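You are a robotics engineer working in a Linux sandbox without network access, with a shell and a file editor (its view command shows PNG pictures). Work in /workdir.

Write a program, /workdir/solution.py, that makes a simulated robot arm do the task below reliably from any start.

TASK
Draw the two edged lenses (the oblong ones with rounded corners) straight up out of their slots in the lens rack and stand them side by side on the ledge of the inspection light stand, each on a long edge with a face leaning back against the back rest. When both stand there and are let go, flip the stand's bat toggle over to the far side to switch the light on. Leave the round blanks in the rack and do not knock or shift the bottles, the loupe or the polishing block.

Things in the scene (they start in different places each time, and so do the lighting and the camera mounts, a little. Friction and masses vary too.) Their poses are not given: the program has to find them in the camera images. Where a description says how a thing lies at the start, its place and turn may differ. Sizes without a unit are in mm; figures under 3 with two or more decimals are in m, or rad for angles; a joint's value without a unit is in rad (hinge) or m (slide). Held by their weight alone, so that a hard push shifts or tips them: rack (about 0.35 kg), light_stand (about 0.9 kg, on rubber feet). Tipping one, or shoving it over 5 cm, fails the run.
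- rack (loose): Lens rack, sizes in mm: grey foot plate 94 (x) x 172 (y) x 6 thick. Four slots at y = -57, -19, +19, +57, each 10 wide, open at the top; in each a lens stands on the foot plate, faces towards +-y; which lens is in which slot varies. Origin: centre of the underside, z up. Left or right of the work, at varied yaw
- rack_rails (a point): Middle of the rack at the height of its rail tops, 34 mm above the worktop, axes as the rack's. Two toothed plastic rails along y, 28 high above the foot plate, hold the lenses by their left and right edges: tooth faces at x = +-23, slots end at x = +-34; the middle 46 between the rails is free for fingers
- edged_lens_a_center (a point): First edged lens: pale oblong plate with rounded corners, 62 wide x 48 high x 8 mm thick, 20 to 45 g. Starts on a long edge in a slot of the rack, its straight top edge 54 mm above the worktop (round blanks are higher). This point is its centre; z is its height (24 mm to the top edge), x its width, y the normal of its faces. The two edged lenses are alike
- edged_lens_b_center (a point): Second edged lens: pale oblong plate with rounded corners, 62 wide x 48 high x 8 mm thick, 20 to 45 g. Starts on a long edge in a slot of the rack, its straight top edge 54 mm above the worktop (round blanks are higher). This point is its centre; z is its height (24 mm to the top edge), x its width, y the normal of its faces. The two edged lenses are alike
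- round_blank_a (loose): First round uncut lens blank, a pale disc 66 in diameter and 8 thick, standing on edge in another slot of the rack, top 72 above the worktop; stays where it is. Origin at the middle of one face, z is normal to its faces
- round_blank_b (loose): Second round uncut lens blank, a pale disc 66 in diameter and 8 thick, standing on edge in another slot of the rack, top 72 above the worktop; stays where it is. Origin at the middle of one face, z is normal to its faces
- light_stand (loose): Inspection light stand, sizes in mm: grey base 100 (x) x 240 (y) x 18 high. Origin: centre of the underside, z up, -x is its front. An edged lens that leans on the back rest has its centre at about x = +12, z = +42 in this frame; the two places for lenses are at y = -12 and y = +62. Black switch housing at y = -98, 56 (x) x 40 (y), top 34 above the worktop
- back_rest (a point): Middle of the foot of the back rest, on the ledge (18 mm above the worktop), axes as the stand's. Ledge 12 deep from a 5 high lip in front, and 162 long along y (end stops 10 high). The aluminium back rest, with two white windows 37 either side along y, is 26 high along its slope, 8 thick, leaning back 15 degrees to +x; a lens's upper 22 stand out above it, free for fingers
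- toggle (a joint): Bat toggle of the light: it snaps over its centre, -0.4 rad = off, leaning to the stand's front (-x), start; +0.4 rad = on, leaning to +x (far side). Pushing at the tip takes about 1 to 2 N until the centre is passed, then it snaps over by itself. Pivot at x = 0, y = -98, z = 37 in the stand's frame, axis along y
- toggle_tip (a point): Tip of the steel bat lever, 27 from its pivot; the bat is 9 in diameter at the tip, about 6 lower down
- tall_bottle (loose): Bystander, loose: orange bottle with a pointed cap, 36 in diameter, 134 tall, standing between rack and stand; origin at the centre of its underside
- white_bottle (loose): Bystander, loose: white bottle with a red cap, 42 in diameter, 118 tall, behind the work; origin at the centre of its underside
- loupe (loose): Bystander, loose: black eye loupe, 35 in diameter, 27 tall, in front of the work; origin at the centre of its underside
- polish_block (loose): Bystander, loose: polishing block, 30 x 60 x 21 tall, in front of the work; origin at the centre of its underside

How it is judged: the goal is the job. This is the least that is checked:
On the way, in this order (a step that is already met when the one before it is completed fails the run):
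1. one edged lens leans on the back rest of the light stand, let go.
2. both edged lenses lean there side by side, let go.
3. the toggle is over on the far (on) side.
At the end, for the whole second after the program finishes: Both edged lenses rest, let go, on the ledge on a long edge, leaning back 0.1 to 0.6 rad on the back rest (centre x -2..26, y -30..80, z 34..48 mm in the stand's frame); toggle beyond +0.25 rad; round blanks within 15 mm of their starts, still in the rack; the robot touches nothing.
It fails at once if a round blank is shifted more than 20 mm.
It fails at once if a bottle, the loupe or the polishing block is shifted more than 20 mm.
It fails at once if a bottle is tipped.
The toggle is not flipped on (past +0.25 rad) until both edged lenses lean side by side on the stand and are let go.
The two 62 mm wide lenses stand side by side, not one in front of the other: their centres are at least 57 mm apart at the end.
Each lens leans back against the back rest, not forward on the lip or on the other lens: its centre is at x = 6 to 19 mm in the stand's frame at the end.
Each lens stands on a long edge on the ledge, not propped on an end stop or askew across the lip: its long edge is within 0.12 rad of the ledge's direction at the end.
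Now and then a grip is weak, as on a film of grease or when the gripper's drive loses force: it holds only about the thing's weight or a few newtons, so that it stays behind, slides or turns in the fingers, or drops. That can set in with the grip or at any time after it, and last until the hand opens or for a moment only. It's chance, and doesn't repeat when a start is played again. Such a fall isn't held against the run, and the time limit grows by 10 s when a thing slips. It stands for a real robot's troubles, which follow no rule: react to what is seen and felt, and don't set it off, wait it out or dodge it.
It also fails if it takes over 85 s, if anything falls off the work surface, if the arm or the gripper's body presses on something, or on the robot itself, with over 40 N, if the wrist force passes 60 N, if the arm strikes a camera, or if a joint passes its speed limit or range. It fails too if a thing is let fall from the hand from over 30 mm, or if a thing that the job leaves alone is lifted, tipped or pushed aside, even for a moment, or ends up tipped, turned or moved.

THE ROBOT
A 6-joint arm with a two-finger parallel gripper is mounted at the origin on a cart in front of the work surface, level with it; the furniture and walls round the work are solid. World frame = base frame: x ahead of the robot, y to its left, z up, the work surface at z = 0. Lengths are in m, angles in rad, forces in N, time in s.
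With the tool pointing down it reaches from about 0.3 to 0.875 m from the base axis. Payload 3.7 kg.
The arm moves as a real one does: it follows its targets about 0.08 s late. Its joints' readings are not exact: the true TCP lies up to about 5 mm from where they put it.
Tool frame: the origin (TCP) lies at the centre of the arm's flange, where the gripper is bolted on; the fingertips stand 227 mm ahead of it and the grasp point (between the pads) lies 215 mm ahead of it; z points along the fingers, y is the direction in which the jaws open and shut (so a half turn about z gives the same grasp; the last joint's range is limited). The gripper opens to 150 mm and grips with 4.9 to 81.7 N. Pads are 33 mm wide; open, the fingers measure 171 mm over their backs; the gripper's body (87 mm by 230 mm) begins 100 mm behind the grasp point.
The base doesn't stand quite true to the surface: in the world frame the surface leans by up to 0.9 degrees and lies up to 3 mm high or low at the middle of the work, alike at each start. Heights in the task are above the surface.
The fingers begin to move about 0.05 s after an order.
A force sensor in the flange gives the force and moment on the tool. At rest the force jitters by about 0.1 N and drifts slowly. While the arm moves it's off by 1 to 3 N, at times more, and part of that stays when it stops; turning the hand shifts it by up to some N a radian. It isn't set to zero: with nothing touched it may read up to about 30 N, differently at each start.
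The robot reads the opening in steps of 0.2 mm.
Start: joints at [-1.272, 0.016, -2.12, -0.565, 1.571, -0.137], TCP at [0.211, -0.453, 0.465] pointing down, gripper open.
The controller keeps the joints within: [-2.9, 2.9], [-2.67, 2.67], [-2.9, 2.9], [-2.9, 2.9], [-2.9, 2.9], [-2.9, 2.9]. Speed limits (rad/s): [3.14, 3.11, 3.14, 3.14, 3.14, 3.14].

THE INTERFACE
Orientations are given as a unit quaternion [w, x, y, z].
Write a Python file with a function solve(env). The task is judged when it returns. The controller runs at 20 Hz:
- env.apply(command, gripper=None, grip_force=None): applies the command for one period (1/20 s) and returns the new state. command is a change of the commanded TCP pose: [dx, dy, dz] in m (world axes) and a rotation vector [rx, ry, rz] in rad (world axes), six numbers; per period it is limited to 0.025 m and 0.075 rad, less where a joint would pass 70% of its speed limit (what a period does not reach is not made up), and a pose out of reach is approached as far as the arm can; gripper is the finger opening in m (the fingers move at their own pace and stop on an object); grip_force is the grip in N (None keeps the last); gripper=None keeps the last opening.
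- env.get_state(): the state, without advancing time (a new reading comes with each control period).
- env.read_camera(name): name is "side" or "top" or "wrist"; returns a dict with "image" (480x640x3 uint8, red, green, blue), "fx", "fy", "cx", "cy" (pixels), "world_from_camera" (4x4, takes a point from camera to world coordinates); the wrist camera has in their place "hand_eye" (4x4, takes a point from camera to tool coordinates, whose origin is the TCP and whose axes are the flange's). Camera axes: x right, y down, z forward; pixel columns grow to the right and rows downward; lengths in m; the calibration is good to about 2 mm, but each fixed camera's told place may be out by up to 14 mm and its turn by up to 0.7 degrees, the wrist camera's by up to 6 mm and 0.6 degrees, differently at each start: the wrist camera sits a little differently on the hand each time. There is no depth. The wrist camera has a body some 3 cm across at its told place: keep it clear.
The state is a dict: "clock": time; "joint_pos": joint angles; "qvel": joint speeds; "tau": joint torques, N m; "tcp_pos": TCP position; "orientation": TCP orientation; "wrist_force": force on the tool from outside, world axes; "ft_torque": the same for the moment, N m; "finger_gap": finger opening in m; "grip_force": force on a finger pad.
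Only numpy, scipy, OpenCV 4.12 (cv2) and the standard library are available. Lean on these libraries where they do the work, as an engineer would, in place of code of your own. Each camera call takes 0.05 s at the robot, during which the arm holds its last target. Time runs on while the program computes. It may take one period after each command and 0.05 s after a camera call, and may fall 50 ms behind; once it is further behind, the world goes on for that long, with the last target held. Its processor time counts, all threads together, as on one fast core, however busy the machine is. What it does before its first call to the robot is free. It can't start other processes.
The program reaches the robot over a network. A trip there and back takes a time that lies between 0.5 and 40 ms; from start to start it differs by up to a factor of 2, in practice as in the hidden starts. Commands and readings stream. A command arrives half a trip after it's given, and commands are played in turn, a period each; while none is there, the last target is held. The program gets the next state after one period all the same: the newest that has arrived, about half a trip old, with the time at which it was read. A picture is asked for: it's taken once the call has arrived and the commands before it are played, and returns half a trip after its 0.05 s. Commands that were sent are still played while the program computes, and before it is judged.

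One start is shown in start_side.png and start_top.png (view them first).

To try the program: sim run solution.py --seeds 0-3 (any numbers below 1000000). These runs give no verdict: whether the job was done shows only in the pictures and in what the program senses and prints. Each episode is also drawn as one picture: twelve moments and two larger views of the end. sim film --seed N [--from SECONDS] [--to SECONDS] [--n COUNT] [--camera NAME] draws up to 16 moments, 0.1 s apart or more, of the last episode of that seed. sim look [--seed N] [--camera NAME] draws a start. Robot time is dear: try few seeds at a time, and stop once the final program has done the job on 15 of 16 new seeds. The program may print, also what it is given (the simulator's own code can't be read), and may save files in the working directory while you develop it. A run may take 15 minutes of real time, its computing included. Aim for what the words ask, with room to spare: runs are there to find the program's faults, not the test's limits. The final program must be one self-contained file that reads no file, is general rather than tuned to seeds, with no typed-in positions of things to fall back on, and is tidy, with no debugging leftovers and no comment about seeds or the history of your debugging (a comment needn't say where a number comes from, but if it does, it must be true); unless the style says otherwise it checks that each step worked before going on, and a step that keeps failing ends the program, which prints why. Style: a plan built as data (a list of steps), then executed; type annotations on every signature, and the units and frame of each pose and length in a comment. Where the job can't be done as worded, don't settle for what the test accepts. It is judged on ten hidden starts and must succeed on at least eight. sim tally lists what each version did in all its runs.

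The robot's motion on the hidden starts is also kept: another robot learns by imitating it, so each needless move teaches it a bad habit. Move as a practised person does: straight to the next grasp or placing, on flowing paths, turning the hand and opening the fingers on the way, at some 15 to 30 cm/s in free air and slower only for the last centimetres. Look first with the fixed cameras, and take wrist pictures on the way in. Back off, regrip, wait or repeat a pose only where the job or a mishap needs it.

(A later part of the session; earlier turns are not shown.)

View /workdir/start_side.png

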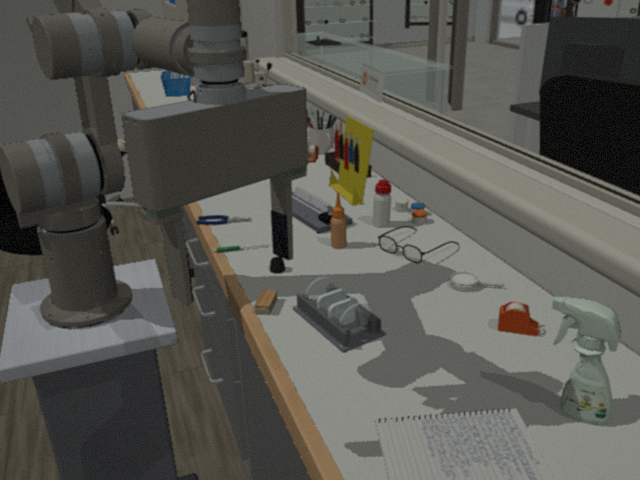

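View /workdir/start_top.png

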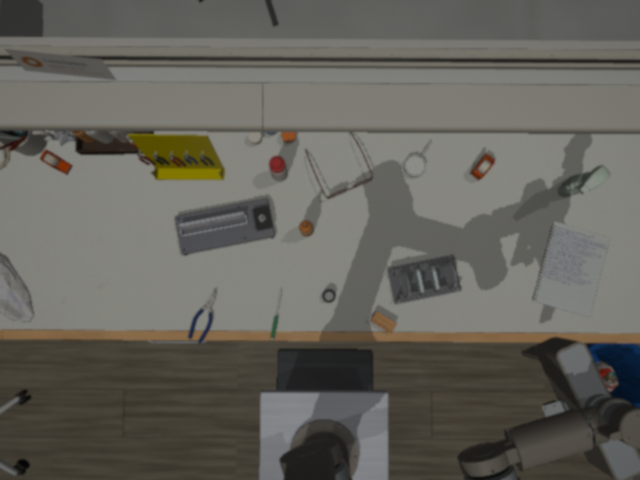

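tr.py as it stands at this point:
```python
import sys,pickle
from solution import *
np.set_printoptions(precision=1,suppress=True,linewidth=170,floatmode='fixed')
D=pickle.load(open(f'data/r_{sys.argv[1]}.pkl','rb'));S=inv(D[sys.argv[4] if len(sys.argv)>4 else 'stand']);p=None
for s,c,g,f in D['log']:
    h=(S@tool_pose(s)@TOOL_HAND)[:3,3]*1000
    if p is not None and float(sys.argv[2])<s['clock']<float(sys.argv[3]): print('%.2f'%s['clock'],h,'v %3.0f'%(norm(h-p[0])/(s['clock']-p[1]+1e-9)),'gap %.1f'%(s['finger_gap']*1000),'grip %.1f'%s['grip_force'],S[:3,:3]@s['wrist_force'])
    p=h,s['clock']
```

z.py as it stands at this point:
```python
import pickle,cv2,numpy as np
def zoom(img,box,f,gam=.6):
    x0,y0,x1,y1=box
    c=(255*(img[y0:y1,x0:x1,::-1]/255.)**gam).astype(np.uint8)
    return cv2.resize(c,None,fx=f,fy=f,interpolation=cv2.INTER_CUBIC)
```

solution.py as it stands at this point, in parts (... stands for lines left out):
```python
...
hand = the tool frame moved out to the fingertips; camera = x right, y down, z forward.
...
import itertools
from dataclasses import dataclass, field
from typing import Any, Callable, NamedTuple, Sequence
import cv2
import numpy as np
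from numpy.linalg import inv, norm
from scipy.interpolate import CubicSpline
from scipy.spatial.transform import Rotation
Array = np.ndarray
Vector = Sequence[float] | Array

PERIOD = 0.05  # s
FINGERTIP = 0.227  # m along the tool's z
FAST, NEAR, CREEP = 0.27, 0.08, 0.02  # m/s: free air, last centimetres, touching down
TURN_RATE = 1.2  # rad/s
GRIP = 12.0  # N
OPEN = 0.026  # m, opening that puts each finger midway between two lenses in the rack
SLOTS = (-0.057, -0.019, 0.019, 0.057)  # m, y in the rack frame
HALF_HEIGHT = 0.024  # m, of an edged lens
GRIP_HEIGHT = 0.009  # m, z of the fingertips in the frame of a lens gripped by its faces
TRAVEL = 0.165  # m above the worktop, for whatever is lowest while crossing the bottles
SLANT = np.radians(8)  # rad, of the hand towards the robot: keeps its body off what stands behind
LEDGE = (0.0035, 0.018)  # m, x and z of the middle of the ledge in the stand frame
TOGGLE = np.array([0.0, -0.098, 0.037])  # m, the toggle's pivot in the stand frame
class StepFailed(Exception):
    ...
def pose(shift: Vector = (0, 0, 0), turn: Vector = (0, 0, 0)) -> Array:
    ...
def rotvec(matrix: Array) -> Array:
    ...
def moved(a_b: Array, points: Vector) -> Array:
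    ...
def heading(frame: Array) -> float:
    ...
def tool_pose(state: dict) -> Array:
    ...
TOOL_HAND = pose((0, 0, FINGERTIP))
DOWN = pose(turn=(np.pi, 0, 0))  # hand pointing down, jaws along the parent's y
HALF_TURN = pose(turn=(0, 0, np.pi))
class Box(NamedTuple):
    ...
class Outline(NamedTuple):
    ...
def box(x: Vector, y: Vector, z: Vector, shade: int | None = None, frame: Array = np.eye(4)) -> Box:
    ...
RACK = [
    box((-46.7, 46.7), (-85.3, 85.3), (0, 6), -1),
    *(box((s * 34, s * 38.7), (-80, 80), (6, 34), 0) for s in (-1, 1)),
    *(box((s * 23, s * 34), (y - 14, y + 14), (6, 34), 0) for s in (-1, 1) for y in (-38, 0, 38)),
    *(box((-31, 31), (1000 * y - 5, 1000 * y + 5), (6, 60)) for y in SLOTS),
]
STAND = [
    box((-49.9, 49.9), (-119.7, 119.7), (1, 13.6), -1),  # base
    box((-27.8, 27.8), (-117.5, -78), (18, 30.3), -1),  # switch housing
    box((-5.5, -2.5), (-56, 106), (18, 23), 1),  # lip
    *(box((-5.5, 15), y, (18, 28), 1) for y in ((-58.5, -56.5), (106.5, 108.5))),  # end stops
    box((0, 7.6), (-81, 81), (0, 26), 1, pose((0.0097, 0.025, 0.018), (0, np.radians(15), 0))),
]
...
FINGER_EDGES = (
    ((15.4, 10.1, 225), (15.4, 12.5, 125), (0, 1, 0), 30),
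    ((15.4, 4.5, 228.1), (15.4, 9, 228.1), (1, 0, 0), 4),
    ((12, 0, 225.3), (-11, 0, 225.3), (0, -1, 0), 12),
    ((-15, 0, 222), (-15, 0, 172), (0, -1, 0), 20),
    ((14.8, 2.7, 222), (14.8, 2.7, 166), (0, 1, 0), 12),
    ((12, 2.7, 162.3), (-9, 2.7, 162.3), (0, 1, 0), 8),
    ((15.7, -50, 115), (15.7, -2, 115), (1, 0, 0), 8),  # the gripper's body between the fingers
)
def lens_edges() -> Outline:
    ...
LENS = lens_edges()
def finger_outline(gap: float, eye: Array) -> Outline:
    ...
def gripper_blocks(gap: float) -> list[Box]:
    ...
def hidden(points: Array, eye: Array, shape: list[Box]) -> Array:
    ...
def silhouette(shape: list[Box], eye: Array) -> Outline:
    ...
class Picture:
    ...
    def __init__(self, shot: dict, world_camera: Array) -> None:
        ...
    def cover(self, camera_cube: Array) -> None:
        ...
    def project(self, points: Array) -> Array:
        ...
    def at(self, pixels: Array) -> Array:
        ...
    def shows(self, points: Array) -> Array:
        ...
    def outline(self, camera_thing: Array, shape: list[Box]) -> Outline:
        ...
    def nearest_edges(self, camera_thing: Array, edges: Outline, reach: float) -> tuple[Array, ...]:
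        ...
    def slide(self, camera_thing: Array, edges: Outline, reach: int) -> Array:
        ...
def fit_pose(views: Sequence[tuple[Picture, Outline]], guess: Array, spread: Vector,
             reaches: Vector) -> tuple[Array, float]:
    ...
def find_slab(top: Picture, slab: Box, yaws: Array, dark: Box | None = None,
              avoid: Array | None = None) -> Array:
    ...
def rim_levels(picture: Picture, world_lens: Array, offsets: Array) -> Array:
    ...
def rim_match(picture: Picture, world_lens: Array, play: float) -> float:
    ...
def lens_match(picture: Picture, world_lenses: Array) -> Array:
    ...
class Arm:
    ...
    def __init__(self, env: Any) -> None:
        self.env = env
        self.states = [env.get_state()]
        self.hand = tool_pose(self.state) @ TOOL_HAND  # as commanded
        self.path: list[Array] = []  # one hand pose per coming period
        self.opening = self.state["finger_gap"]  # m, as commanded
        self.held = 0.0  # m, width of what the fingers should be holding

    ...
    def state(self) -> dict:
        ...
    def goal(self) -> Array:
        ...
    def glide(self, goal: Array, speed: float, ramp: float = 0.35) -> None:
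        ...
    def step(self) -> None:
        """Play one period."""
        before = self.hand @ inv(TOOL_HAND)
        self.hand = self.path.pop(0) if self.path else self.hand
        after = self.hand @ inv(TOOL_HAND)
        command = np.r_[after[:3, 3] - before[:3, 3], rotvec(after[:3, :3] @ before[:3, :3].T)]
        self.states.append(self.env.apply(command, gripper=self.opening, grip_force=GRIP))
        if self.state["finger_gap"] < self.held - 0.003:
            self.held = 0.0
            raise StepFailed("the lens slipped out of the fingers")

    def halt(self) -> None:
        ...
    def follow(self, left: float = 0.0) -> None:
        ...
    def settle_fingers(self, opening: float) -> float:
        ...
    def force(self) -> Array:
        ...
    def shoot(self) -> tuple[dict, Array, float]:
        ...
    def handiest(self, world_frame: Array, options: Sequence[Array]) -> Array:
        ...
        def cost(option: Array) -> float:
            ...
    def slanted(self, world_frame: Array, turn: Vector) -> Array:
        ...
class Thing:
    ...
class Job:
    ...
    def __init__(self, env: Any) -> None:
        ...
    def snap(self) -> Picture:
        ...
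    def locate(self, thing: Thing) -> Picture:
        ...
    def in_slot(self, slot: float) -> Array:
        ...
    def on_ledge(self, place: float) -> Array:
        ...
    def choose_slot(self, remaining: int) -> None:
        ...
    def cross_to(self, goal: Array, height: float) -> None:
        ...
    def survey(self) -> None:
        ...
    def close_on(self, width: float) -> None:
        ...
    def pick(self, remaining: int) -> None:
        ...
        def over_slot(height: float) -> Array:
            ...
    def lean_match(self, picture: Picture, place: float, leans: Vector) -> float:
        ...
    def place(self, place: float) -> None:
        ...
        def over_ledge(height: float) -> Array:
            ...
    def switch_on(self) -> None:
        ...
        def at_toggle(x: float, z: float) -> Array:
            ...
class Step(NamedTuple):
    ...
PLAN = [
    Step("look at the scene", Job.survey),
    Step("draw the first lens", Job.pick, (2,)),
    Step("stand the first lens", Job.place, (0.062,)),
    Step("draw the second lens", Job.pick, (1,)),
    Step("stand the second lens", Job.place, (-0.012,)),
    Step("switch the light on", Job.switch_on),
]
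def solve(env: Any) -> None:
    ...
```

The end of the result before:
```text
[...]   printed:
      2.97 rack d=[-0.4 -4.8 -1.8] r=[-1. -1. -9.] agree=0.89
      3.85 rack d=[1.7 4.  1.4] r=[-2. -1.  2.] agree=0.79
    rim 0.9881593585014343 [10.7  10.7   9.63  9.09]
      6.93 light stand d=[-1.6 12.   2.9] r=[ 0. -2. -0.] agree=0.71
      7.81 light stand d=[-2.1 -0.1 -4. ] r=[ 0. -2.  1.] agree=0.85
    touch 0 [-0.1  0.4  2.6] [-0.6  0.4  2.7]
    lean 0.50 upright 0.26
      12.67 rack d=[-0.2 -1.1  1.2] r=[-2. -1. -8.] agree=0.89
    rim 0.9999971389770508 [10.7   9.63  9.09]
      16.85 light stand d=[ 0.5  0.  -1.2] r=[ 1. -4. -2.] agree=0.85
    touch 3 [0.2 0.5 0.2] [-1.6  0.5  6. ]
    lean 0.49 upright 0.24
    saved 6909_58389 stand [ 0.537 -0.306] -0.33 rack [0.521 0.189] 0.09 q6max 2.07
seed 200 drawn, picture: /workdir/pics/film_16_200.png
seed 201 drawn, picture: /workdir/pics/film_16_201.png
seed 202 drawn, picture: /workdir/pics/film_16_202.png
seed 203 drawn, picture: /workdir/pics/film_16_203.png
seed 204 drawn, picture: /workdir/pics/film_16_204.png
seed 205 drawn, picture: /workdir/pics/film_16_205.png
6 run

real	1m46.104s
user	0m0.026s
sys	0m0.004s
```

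```bash
cd /workdir; python3 tr.py 2702_34576 12.4 13.5 rack; for r in 9122_87193 2922_58508 6642_48023; do python3 - $r <<'E'
import pickle,sys
D=pickle.load(open(f'data/r_{sys.argv[1]}.pkl','rb'));p=None
for s,c,g,f in D['log']:
    v=(round(s['grip_force']),round(s['finger_gap']*1000) if s['finger_gap']<.0095 else 99,g)
    if v!=p: print('%.2f'%s['clock'],v,end='; ')
    p=v
print('\n')
E
done; python3 tr.py 2922_58508 7.8 8.9; python3 - <<'E'
import pickle,cv2,numpy as np
from z import zoom
out=[]
for r in ('9122_87193','2922_58508','6642_48023'):
    D=pickle.load(open(f'data/r_{r}.pkl','rb'))
    out.append(np.hstack([zoom(D['shots'][D['ev'][j]['k']][3]['image'],(270,180,370,400),3) for j in (3,4,5,7,8)]))
cv2.imwrite('m.png',np.vstack(out))
E
```

View /workdir/m.png

```text
12.44 [ 0.2 56.5 39.1] v  17 gap 25.3 grip 0.0 [-4.3  2.1  1.8]
12.49 [ 0.3 56.6 39.2] v   4 gap 20.0 grip 0.0 [-4.4  2.3  2.1]
12.54 [ 0.4 56.7 39.3] v   3 gap 12.4 grip 0.0 [-4.5  2.2  2.2]
12.59 [ 0.4 56.7 39.3] v   0 gap 8.0 grip 12.0 [-4.4  2.3  2.0]
12.64 [ 0.4 56.7 39.3] v   0 gap 8.0 grip 12.0 [-4.3  2.4  2.3]
12.69 [ 0.4 56.7 39.3] v   0 gap 8.0 grip 12.0 [-4.4  2.3  2.3]
12.74 [ 0.4 56.7 39.3] v   1 gap 8.0 grip 12.0 [-4.3  2.2  1.8]
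12.79 [ 0.5 56.8 39.8] v  10 gap 8.0 grip 4.3 [-4.5  2.3  1.9]
12.84 [ 0.4 56.7 40.8] v  21 gap 8.0 grip 2.9 [-4.7  2.0  1.7]
12.89 [ 0.0 56.3 42.8] v  41 gap 8.0 grip 2.8 [-4.6  2.2  1.3]
12.94 [-0.3 56.0 46.4] v  73 gap 8.0 grip 2.8 [-4.7  2.6  0.7]
12.99 [-0.3 56.0 51.8] v 108 gap 8.0 grip 2.8 [-5.3  2.3  1.3]
13.04 [ 0.0 56.3 58.4] v 132 gap 4.6 grip 0.0 [-4.1  1.9  1.7]
13.09 [ 0.4 56.7 65.2] v 137 gap 1.6 grip 0.0 [-4.8  2.0  2.1]
13.14 [ 0.8 57.0 71.7] v 131 gap 1.4 grip 0.0 [-4.5  2.1  2.8]
13.19 [ 1.0 57.3 77.3] v 112 gap 6.7 grip 0.0 [-4.3  2.2  2.5]
13.24 [ 1.1 57.3 81.6] v  85 gap 14.3 grip 0.0 [-4.2  3.1  2.1]
13.29 [ 0.7 56.9 85.2] v  74 gap 21.6 grip 0.0 [-4.5  3.0  1.7]
13.34 [ 0.0 56.3 90.0] v  97 gap 24.4 grip 0.0 [-4.6  3.1  0.8]
13.39 [-0.4 55.8 97.4] v 150 gap 25.5 grip 0.0 [-4.7  2.2  0.2]
13.44 [ -0.5  55.7 108.0] v 212 gap 25.8 grip 0.0 [-4.4  3.0  0.5]
13.49 [ -0.3  55.9 121.1] v 261 gap 26.0 grip 0.0 [-3.5  1.8  1.1]
0.47 (0, 99, 0.026); 4.54 (0, 99, 0.0); 4.74 (12, 8, 0.0); 9.01 (12, 8, 0.02); 9.06 (0, 9, 0.02); 9.11 (0, 99, 0.02); 10.09 (0, 99, 0.026); 13.38 (0, 99, 0.0); 13.57 (12, 8, 0.0); 13.78 (8, 8, 0.0); 13.82 (6, 8, 0.0); 18.41 (6, 8, 0.02); 18.46 (0, 9, 0.02); 18.51 (0, 99, 0.02); 19.49 (0, 99, 0.0); 19.64 (0, 7, 0.0); 19.69 (0, 2, 0.0); 19.74 (0, 1, 0.0); 20.69 (1, 1, 0.0); 20.79 (0, 1, 0.0); 

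0.45 (0, 99, 0.026); 4.52 (0, 99, 0.0); 4.72 (12, 8, 0.0); 4.92 (6, 8, 0.0); 4.97 (4, 8, 0.0); 8.93 (4, 8, 0.02); 8.98 (0, 9, 0.02); 9.03 (0, 99, 0.02); 10.02 (0, 99, 0.026); 12.90 (0, 99, 0.0); 13.10 (12, 8, 0.0); 17.38 (12, 8, 0.02); 17.43 (0, 9, 0.02); 17.48 (0, 99, 0.02); 18.47 (0, 99, 0.0); 18.62 (0, 7, 0.0); 18.67 (0, 2, 0.0); 18.72 (0, 1, 0.0); 19.67 (1, 1, 0.0); 19.77 (0, 1, 0.0); 

0.42 (0, 99, 0.026); 4.38 (0, 99, 0.0); 4.58 (12, 8, 0.0); 8.74 (12, 8, 0.02); 8.79 (0, 9, 0.02); 8.84 (0, 99, 0.02); 9.78 (0, 99, 0.026); 12.86 (0, 99, 0.0); 13.06 (12, 8, 0.0); 13.26 (9, 8, 0.0); 13.31 (7, 8, 0.0); 17.63 (7, 8, 0.02); 17.68 (0, 9, 0.02); 17.73 (0, 99, 0.02); 18.67 (0, 99, 0.0); 18.82 (0, 5, 0.0); 18.87 (0, 2, 0.0); 18.92 (0, 1, 0.0); 19.82 (2, 1, 0.0); 19.87 (1, 1, 0.0); 19.97 (0, 1, 0.0); 

7.83 [  5.7  65.2 105.5] v  22 gap 8.0 grip 4.3 [-4.8 -5.2  4.0]
7.88 [  6.8  64.0 104.2] v  41 gap 8.0 grip 4.3 [-4.2 -5.9  5.1]
7.93 [  7.2  63.5 100.9] v  68 gap 8.0 grip 4.3 [-4.2 -5.1  5.1]
7.98 [ 7.0 63.6 96.1] v  96 gap 8.0 grip 4.3 [-4.3 -5.4  4.7]
8.03 [ 6.5 63.5 90.8] v 107 gap 8.0 grip 4.3 [-3.9 -4.2  3.2]
8.08 [ 5.8 63.2 85.4] v 108 gap 8.0 grip 4.3 [-4.0 -5.0  4.2]
8.13 [ 5.3 62.8 80.3] v 102 gap 8.0 grip 4.3 [-3.7 -4.6  4.2]
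8.18 [ 5.0 62.6 75.7] v  93 gap 8.0 grip 4.3 [-4.8 -5.2  3.4]
8.23 [ 4.9 62.5 71.5] v  84 gap 8.0 grip 4.3 [-4.5 -5.4  3.6]
8.28 [ 4.9 62.5 67.6] v  78 gap 8.0 grip 4.3 [-4.3 -4.6  3.6]
8.33 [ 4.9 62.5 64.0] v  72 gap 8.0 grip 4.3 [-4.5 -5.4  3.8]
8.38 [ 4.7 62.6 60.9] v  63 gap 8.0 grip 4.3 [-4.7 -4.6  3.4]
8.43 [ 4.5 62.7 58.4] v  50 gap 8.0 grip 4.3 [-3.9 -4.8  3.5]
8.48 [ 4.4 62.6 56.6] v  35 gap 8.0 grip 4.3 [-4.5 -5.2  3.8]
8.53 [ 4.4 62.5 55.4] v  24 gap 8.0 grip 4.3 [-3.8 -5.6  3.8]
8.58 [ 4.4 62.2 54.6] v  18 gap 8.0 grip 4.3 [-3.9 -5.4  4.0]
8.63 [ 4.5 62.1 53.7] v  17 gap 8.0 grip 4.3 [-4.3 -5.5  4.1]
8.68 [ 4.5 62.0 52.8] v  19 gap 8.0 grip 4.3 [-4.0 -5.5  4.3]
8.73 [ 4.4 62.0 51.7] v  21 gap 8.0 grip 4.3 [-4.3 -5.2  4.8]
8.78 [ 4.3 62.0 50.7] v  20 gap 8.0 grip 4.3 [-4.1 -5.4  4.1]
8.83 [ 4.3 62.0 49.8] v  19 gap 8.0 grip 4.3 [-4.3 -5.1  4.2]
8.88 [ 4.1 62.1 49.0] v  15 gap 8.0 grip 4.3 [-4.2 -5.2  4.3]
```

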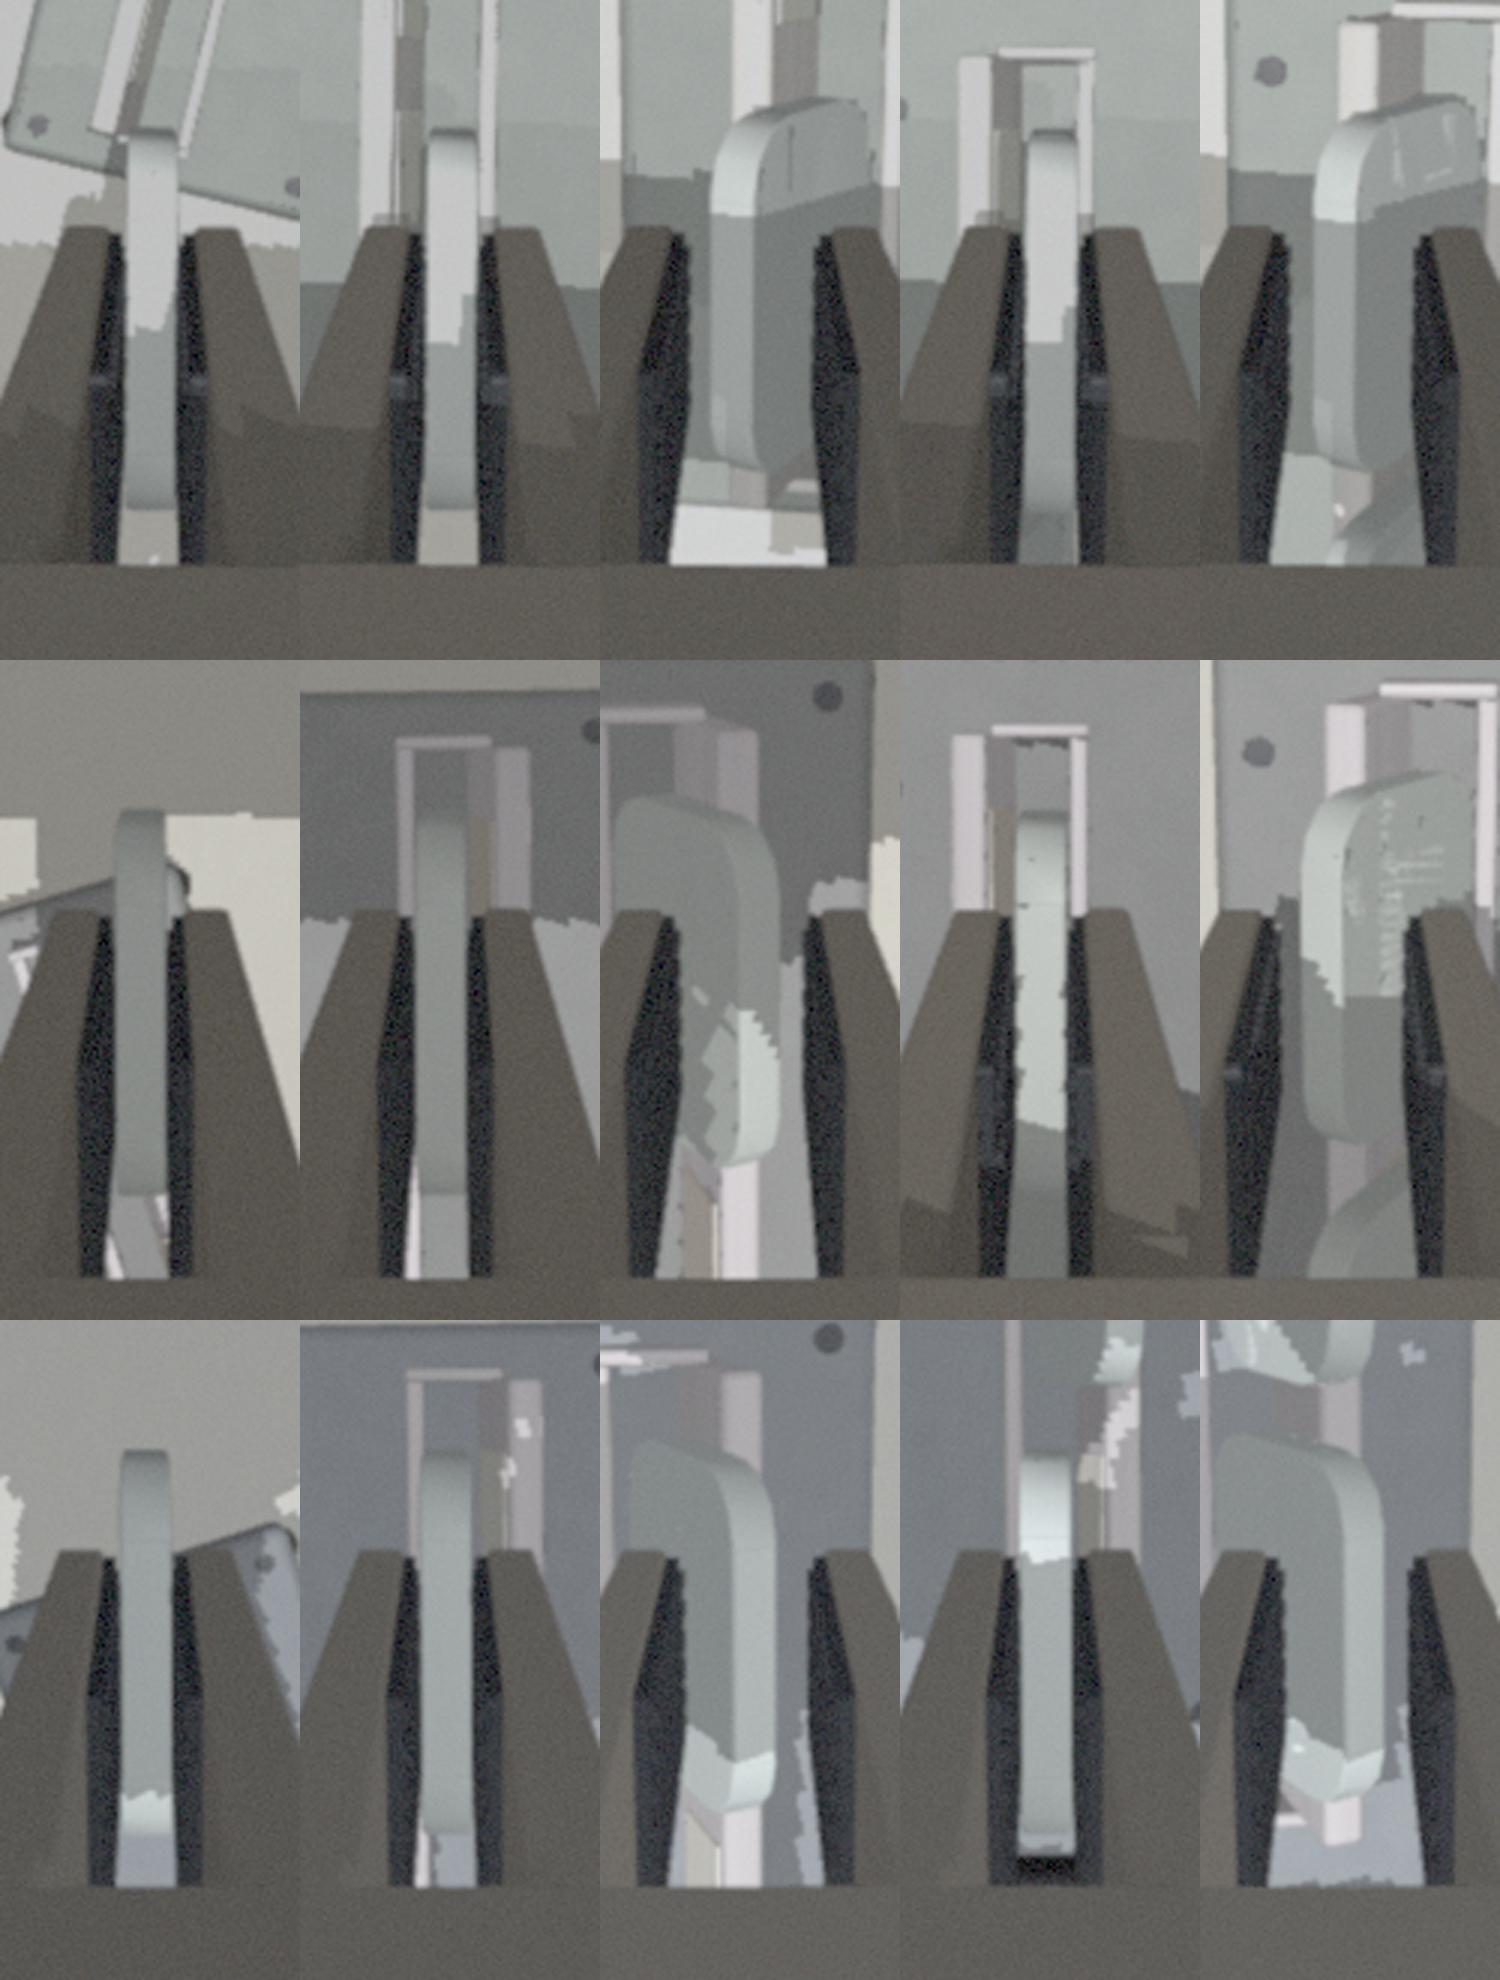

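```bash
cd /workdir; python3 - <<'E'
s=open('solution.py').read()
def rep(a,b):
    global s
    assert s.count(a)==1,a
    s=s.replace(a,b)
rep("GRIP = 12.0  # N","GRIP, FIRM_GRIP = 12.0, 40.0  # N: as a rule, and once a grip is felt to fade")
rep('''grip_force=GRIP))
''','''grip_force=self.grip))
        if not self.held:
            self.grip = GRIP
        elif self.state["grip_force"] < 0.8 * GRIP:
            self.grip = FIRM_GRIP
''')
rep('''        self.held = 0.0  # m, width''','''        self.grip = GRIP  # N, as commanded
        self.held = 0.0  # m, width''')
open('solution.py','w').write(s)
E
cat > hook.py <<'E'

import os as _os
_H=dict(n=0,k=0)
def _pickdelay():
    f='/workdir/data/hookq';v=open(f).read().split();open(f,'w').write(' '.join(v[1:]));print('HOOK delay',v[0]);return float(v[0])
def HOOK(e,g,f):
    if 'd' not in _H: _H['d']=_pickdelay()
    if _H['n'] or (e.log and e.log[-1][0]['grip_force']>5):
        _H['n']+=1
        if 0<=_H['n']-_H['d']*20<4: return .0095,f
    return g,f
E
cat solution.py wrap.py hook.py > dev.py; echo "0.75 1.7 2.9" > data/hookq; for s in 206 207 208; do sim run dev.py --seeds $s; done
```

```text
seed 206: ran (7.45 s, 0.19 s of it while the program computed)
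  peaks (forces smoothed over 0.04 s; joint_speed as a share of its limit): {'wrist_N': 2.66, 'joint_speed': 0.29}
  printed:
    HOOK delay 0.75
      3.02 rack d=[6.2 5.  1.2] r=[1. 2. 2.] agree=0.84
      3.90 rack d=[1.6 0.2 0.7] r=[ 1. -0.  1.] agree=0.80
    rim 0.8469604253768921 [10.74 10.7   9.66  9.08]
    Stopped, could not stand the first lens: the lens slipped out of the fingers 5.65
    saved 1866_12656 stand [ 0.57  -0.213] 0.29 rack [0.575 0.2  ] 0.02 q6max 0.16
seed 206 drawn, picture: /workdir/pics/film_17_206.png
1 run
seed 207: ran (8.2 s, 0.19 s of it while the program computed)
  peaks (forces smoothed over 0.04 s; joint_speed as a share of its limit): {'wrist_N': 2.68, 'joint_speed': 0.3}
  printed:
    HOOK delay 1.7
      2.81 rack d=[13.9 12.9  1.9] r=[  1.   0. -13.] agree=0.74
      3.68 rack d=[ 0.9  0.7 -1. ] r=[-0.  0.  0.] agree=0.79
    rim 0.6294101476669312 [10.63  8.41  8.89 10.19]
    Stopped, could not stand the first lens: the lens slipped out of the fingers 6.4167
    saved 4550_67440 stand [ 0.518 -0.179] -0.15 rack [0.59  0.142] -0.42 q6max 1.33
seed 207 drawn, picture: /workdir/pics/film_18_207.png
1 run
seed 208: ran (10.27 s, 0.21 s of it while the program computed)
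  peaks (forces smoothed over 0.04 s; joint_speed as a share of its limit): {'wrist_N': 2.68, 'joint_speed': 0.32}
  printed:
    HOOK delay 2.9
      3.09 rack d=[3.6 6.4 4.5] r=[ 2. -2.  8.] agree=0.80
      3.97 rack d=[ 0.1  0.  -1.1] r=[ 0. -2.  4.] agree=0.82
    rim 0.9999319314956665 [ 9.05 11.1  11.1   9.58]
      7.00 light stand d=[ 2.  -6.9 -3.3] r=[-0. -7. 11.] agree=0.79
      7.88 light stand d=[-2.8 -1.8  1.1] r=[ 1. -6. -3.] agree=0.79
    Stopped, could not stand the first lens: the lens slipped out of the fingers 8.025
    saved 9218_74712 stand [ 0.513 -0.303] 0.36 rack [0.581 0.157] 0.25 q6max 0.68
seed 208 drawn, picture: /workdir/pics/film_19_208.png
1 run
```

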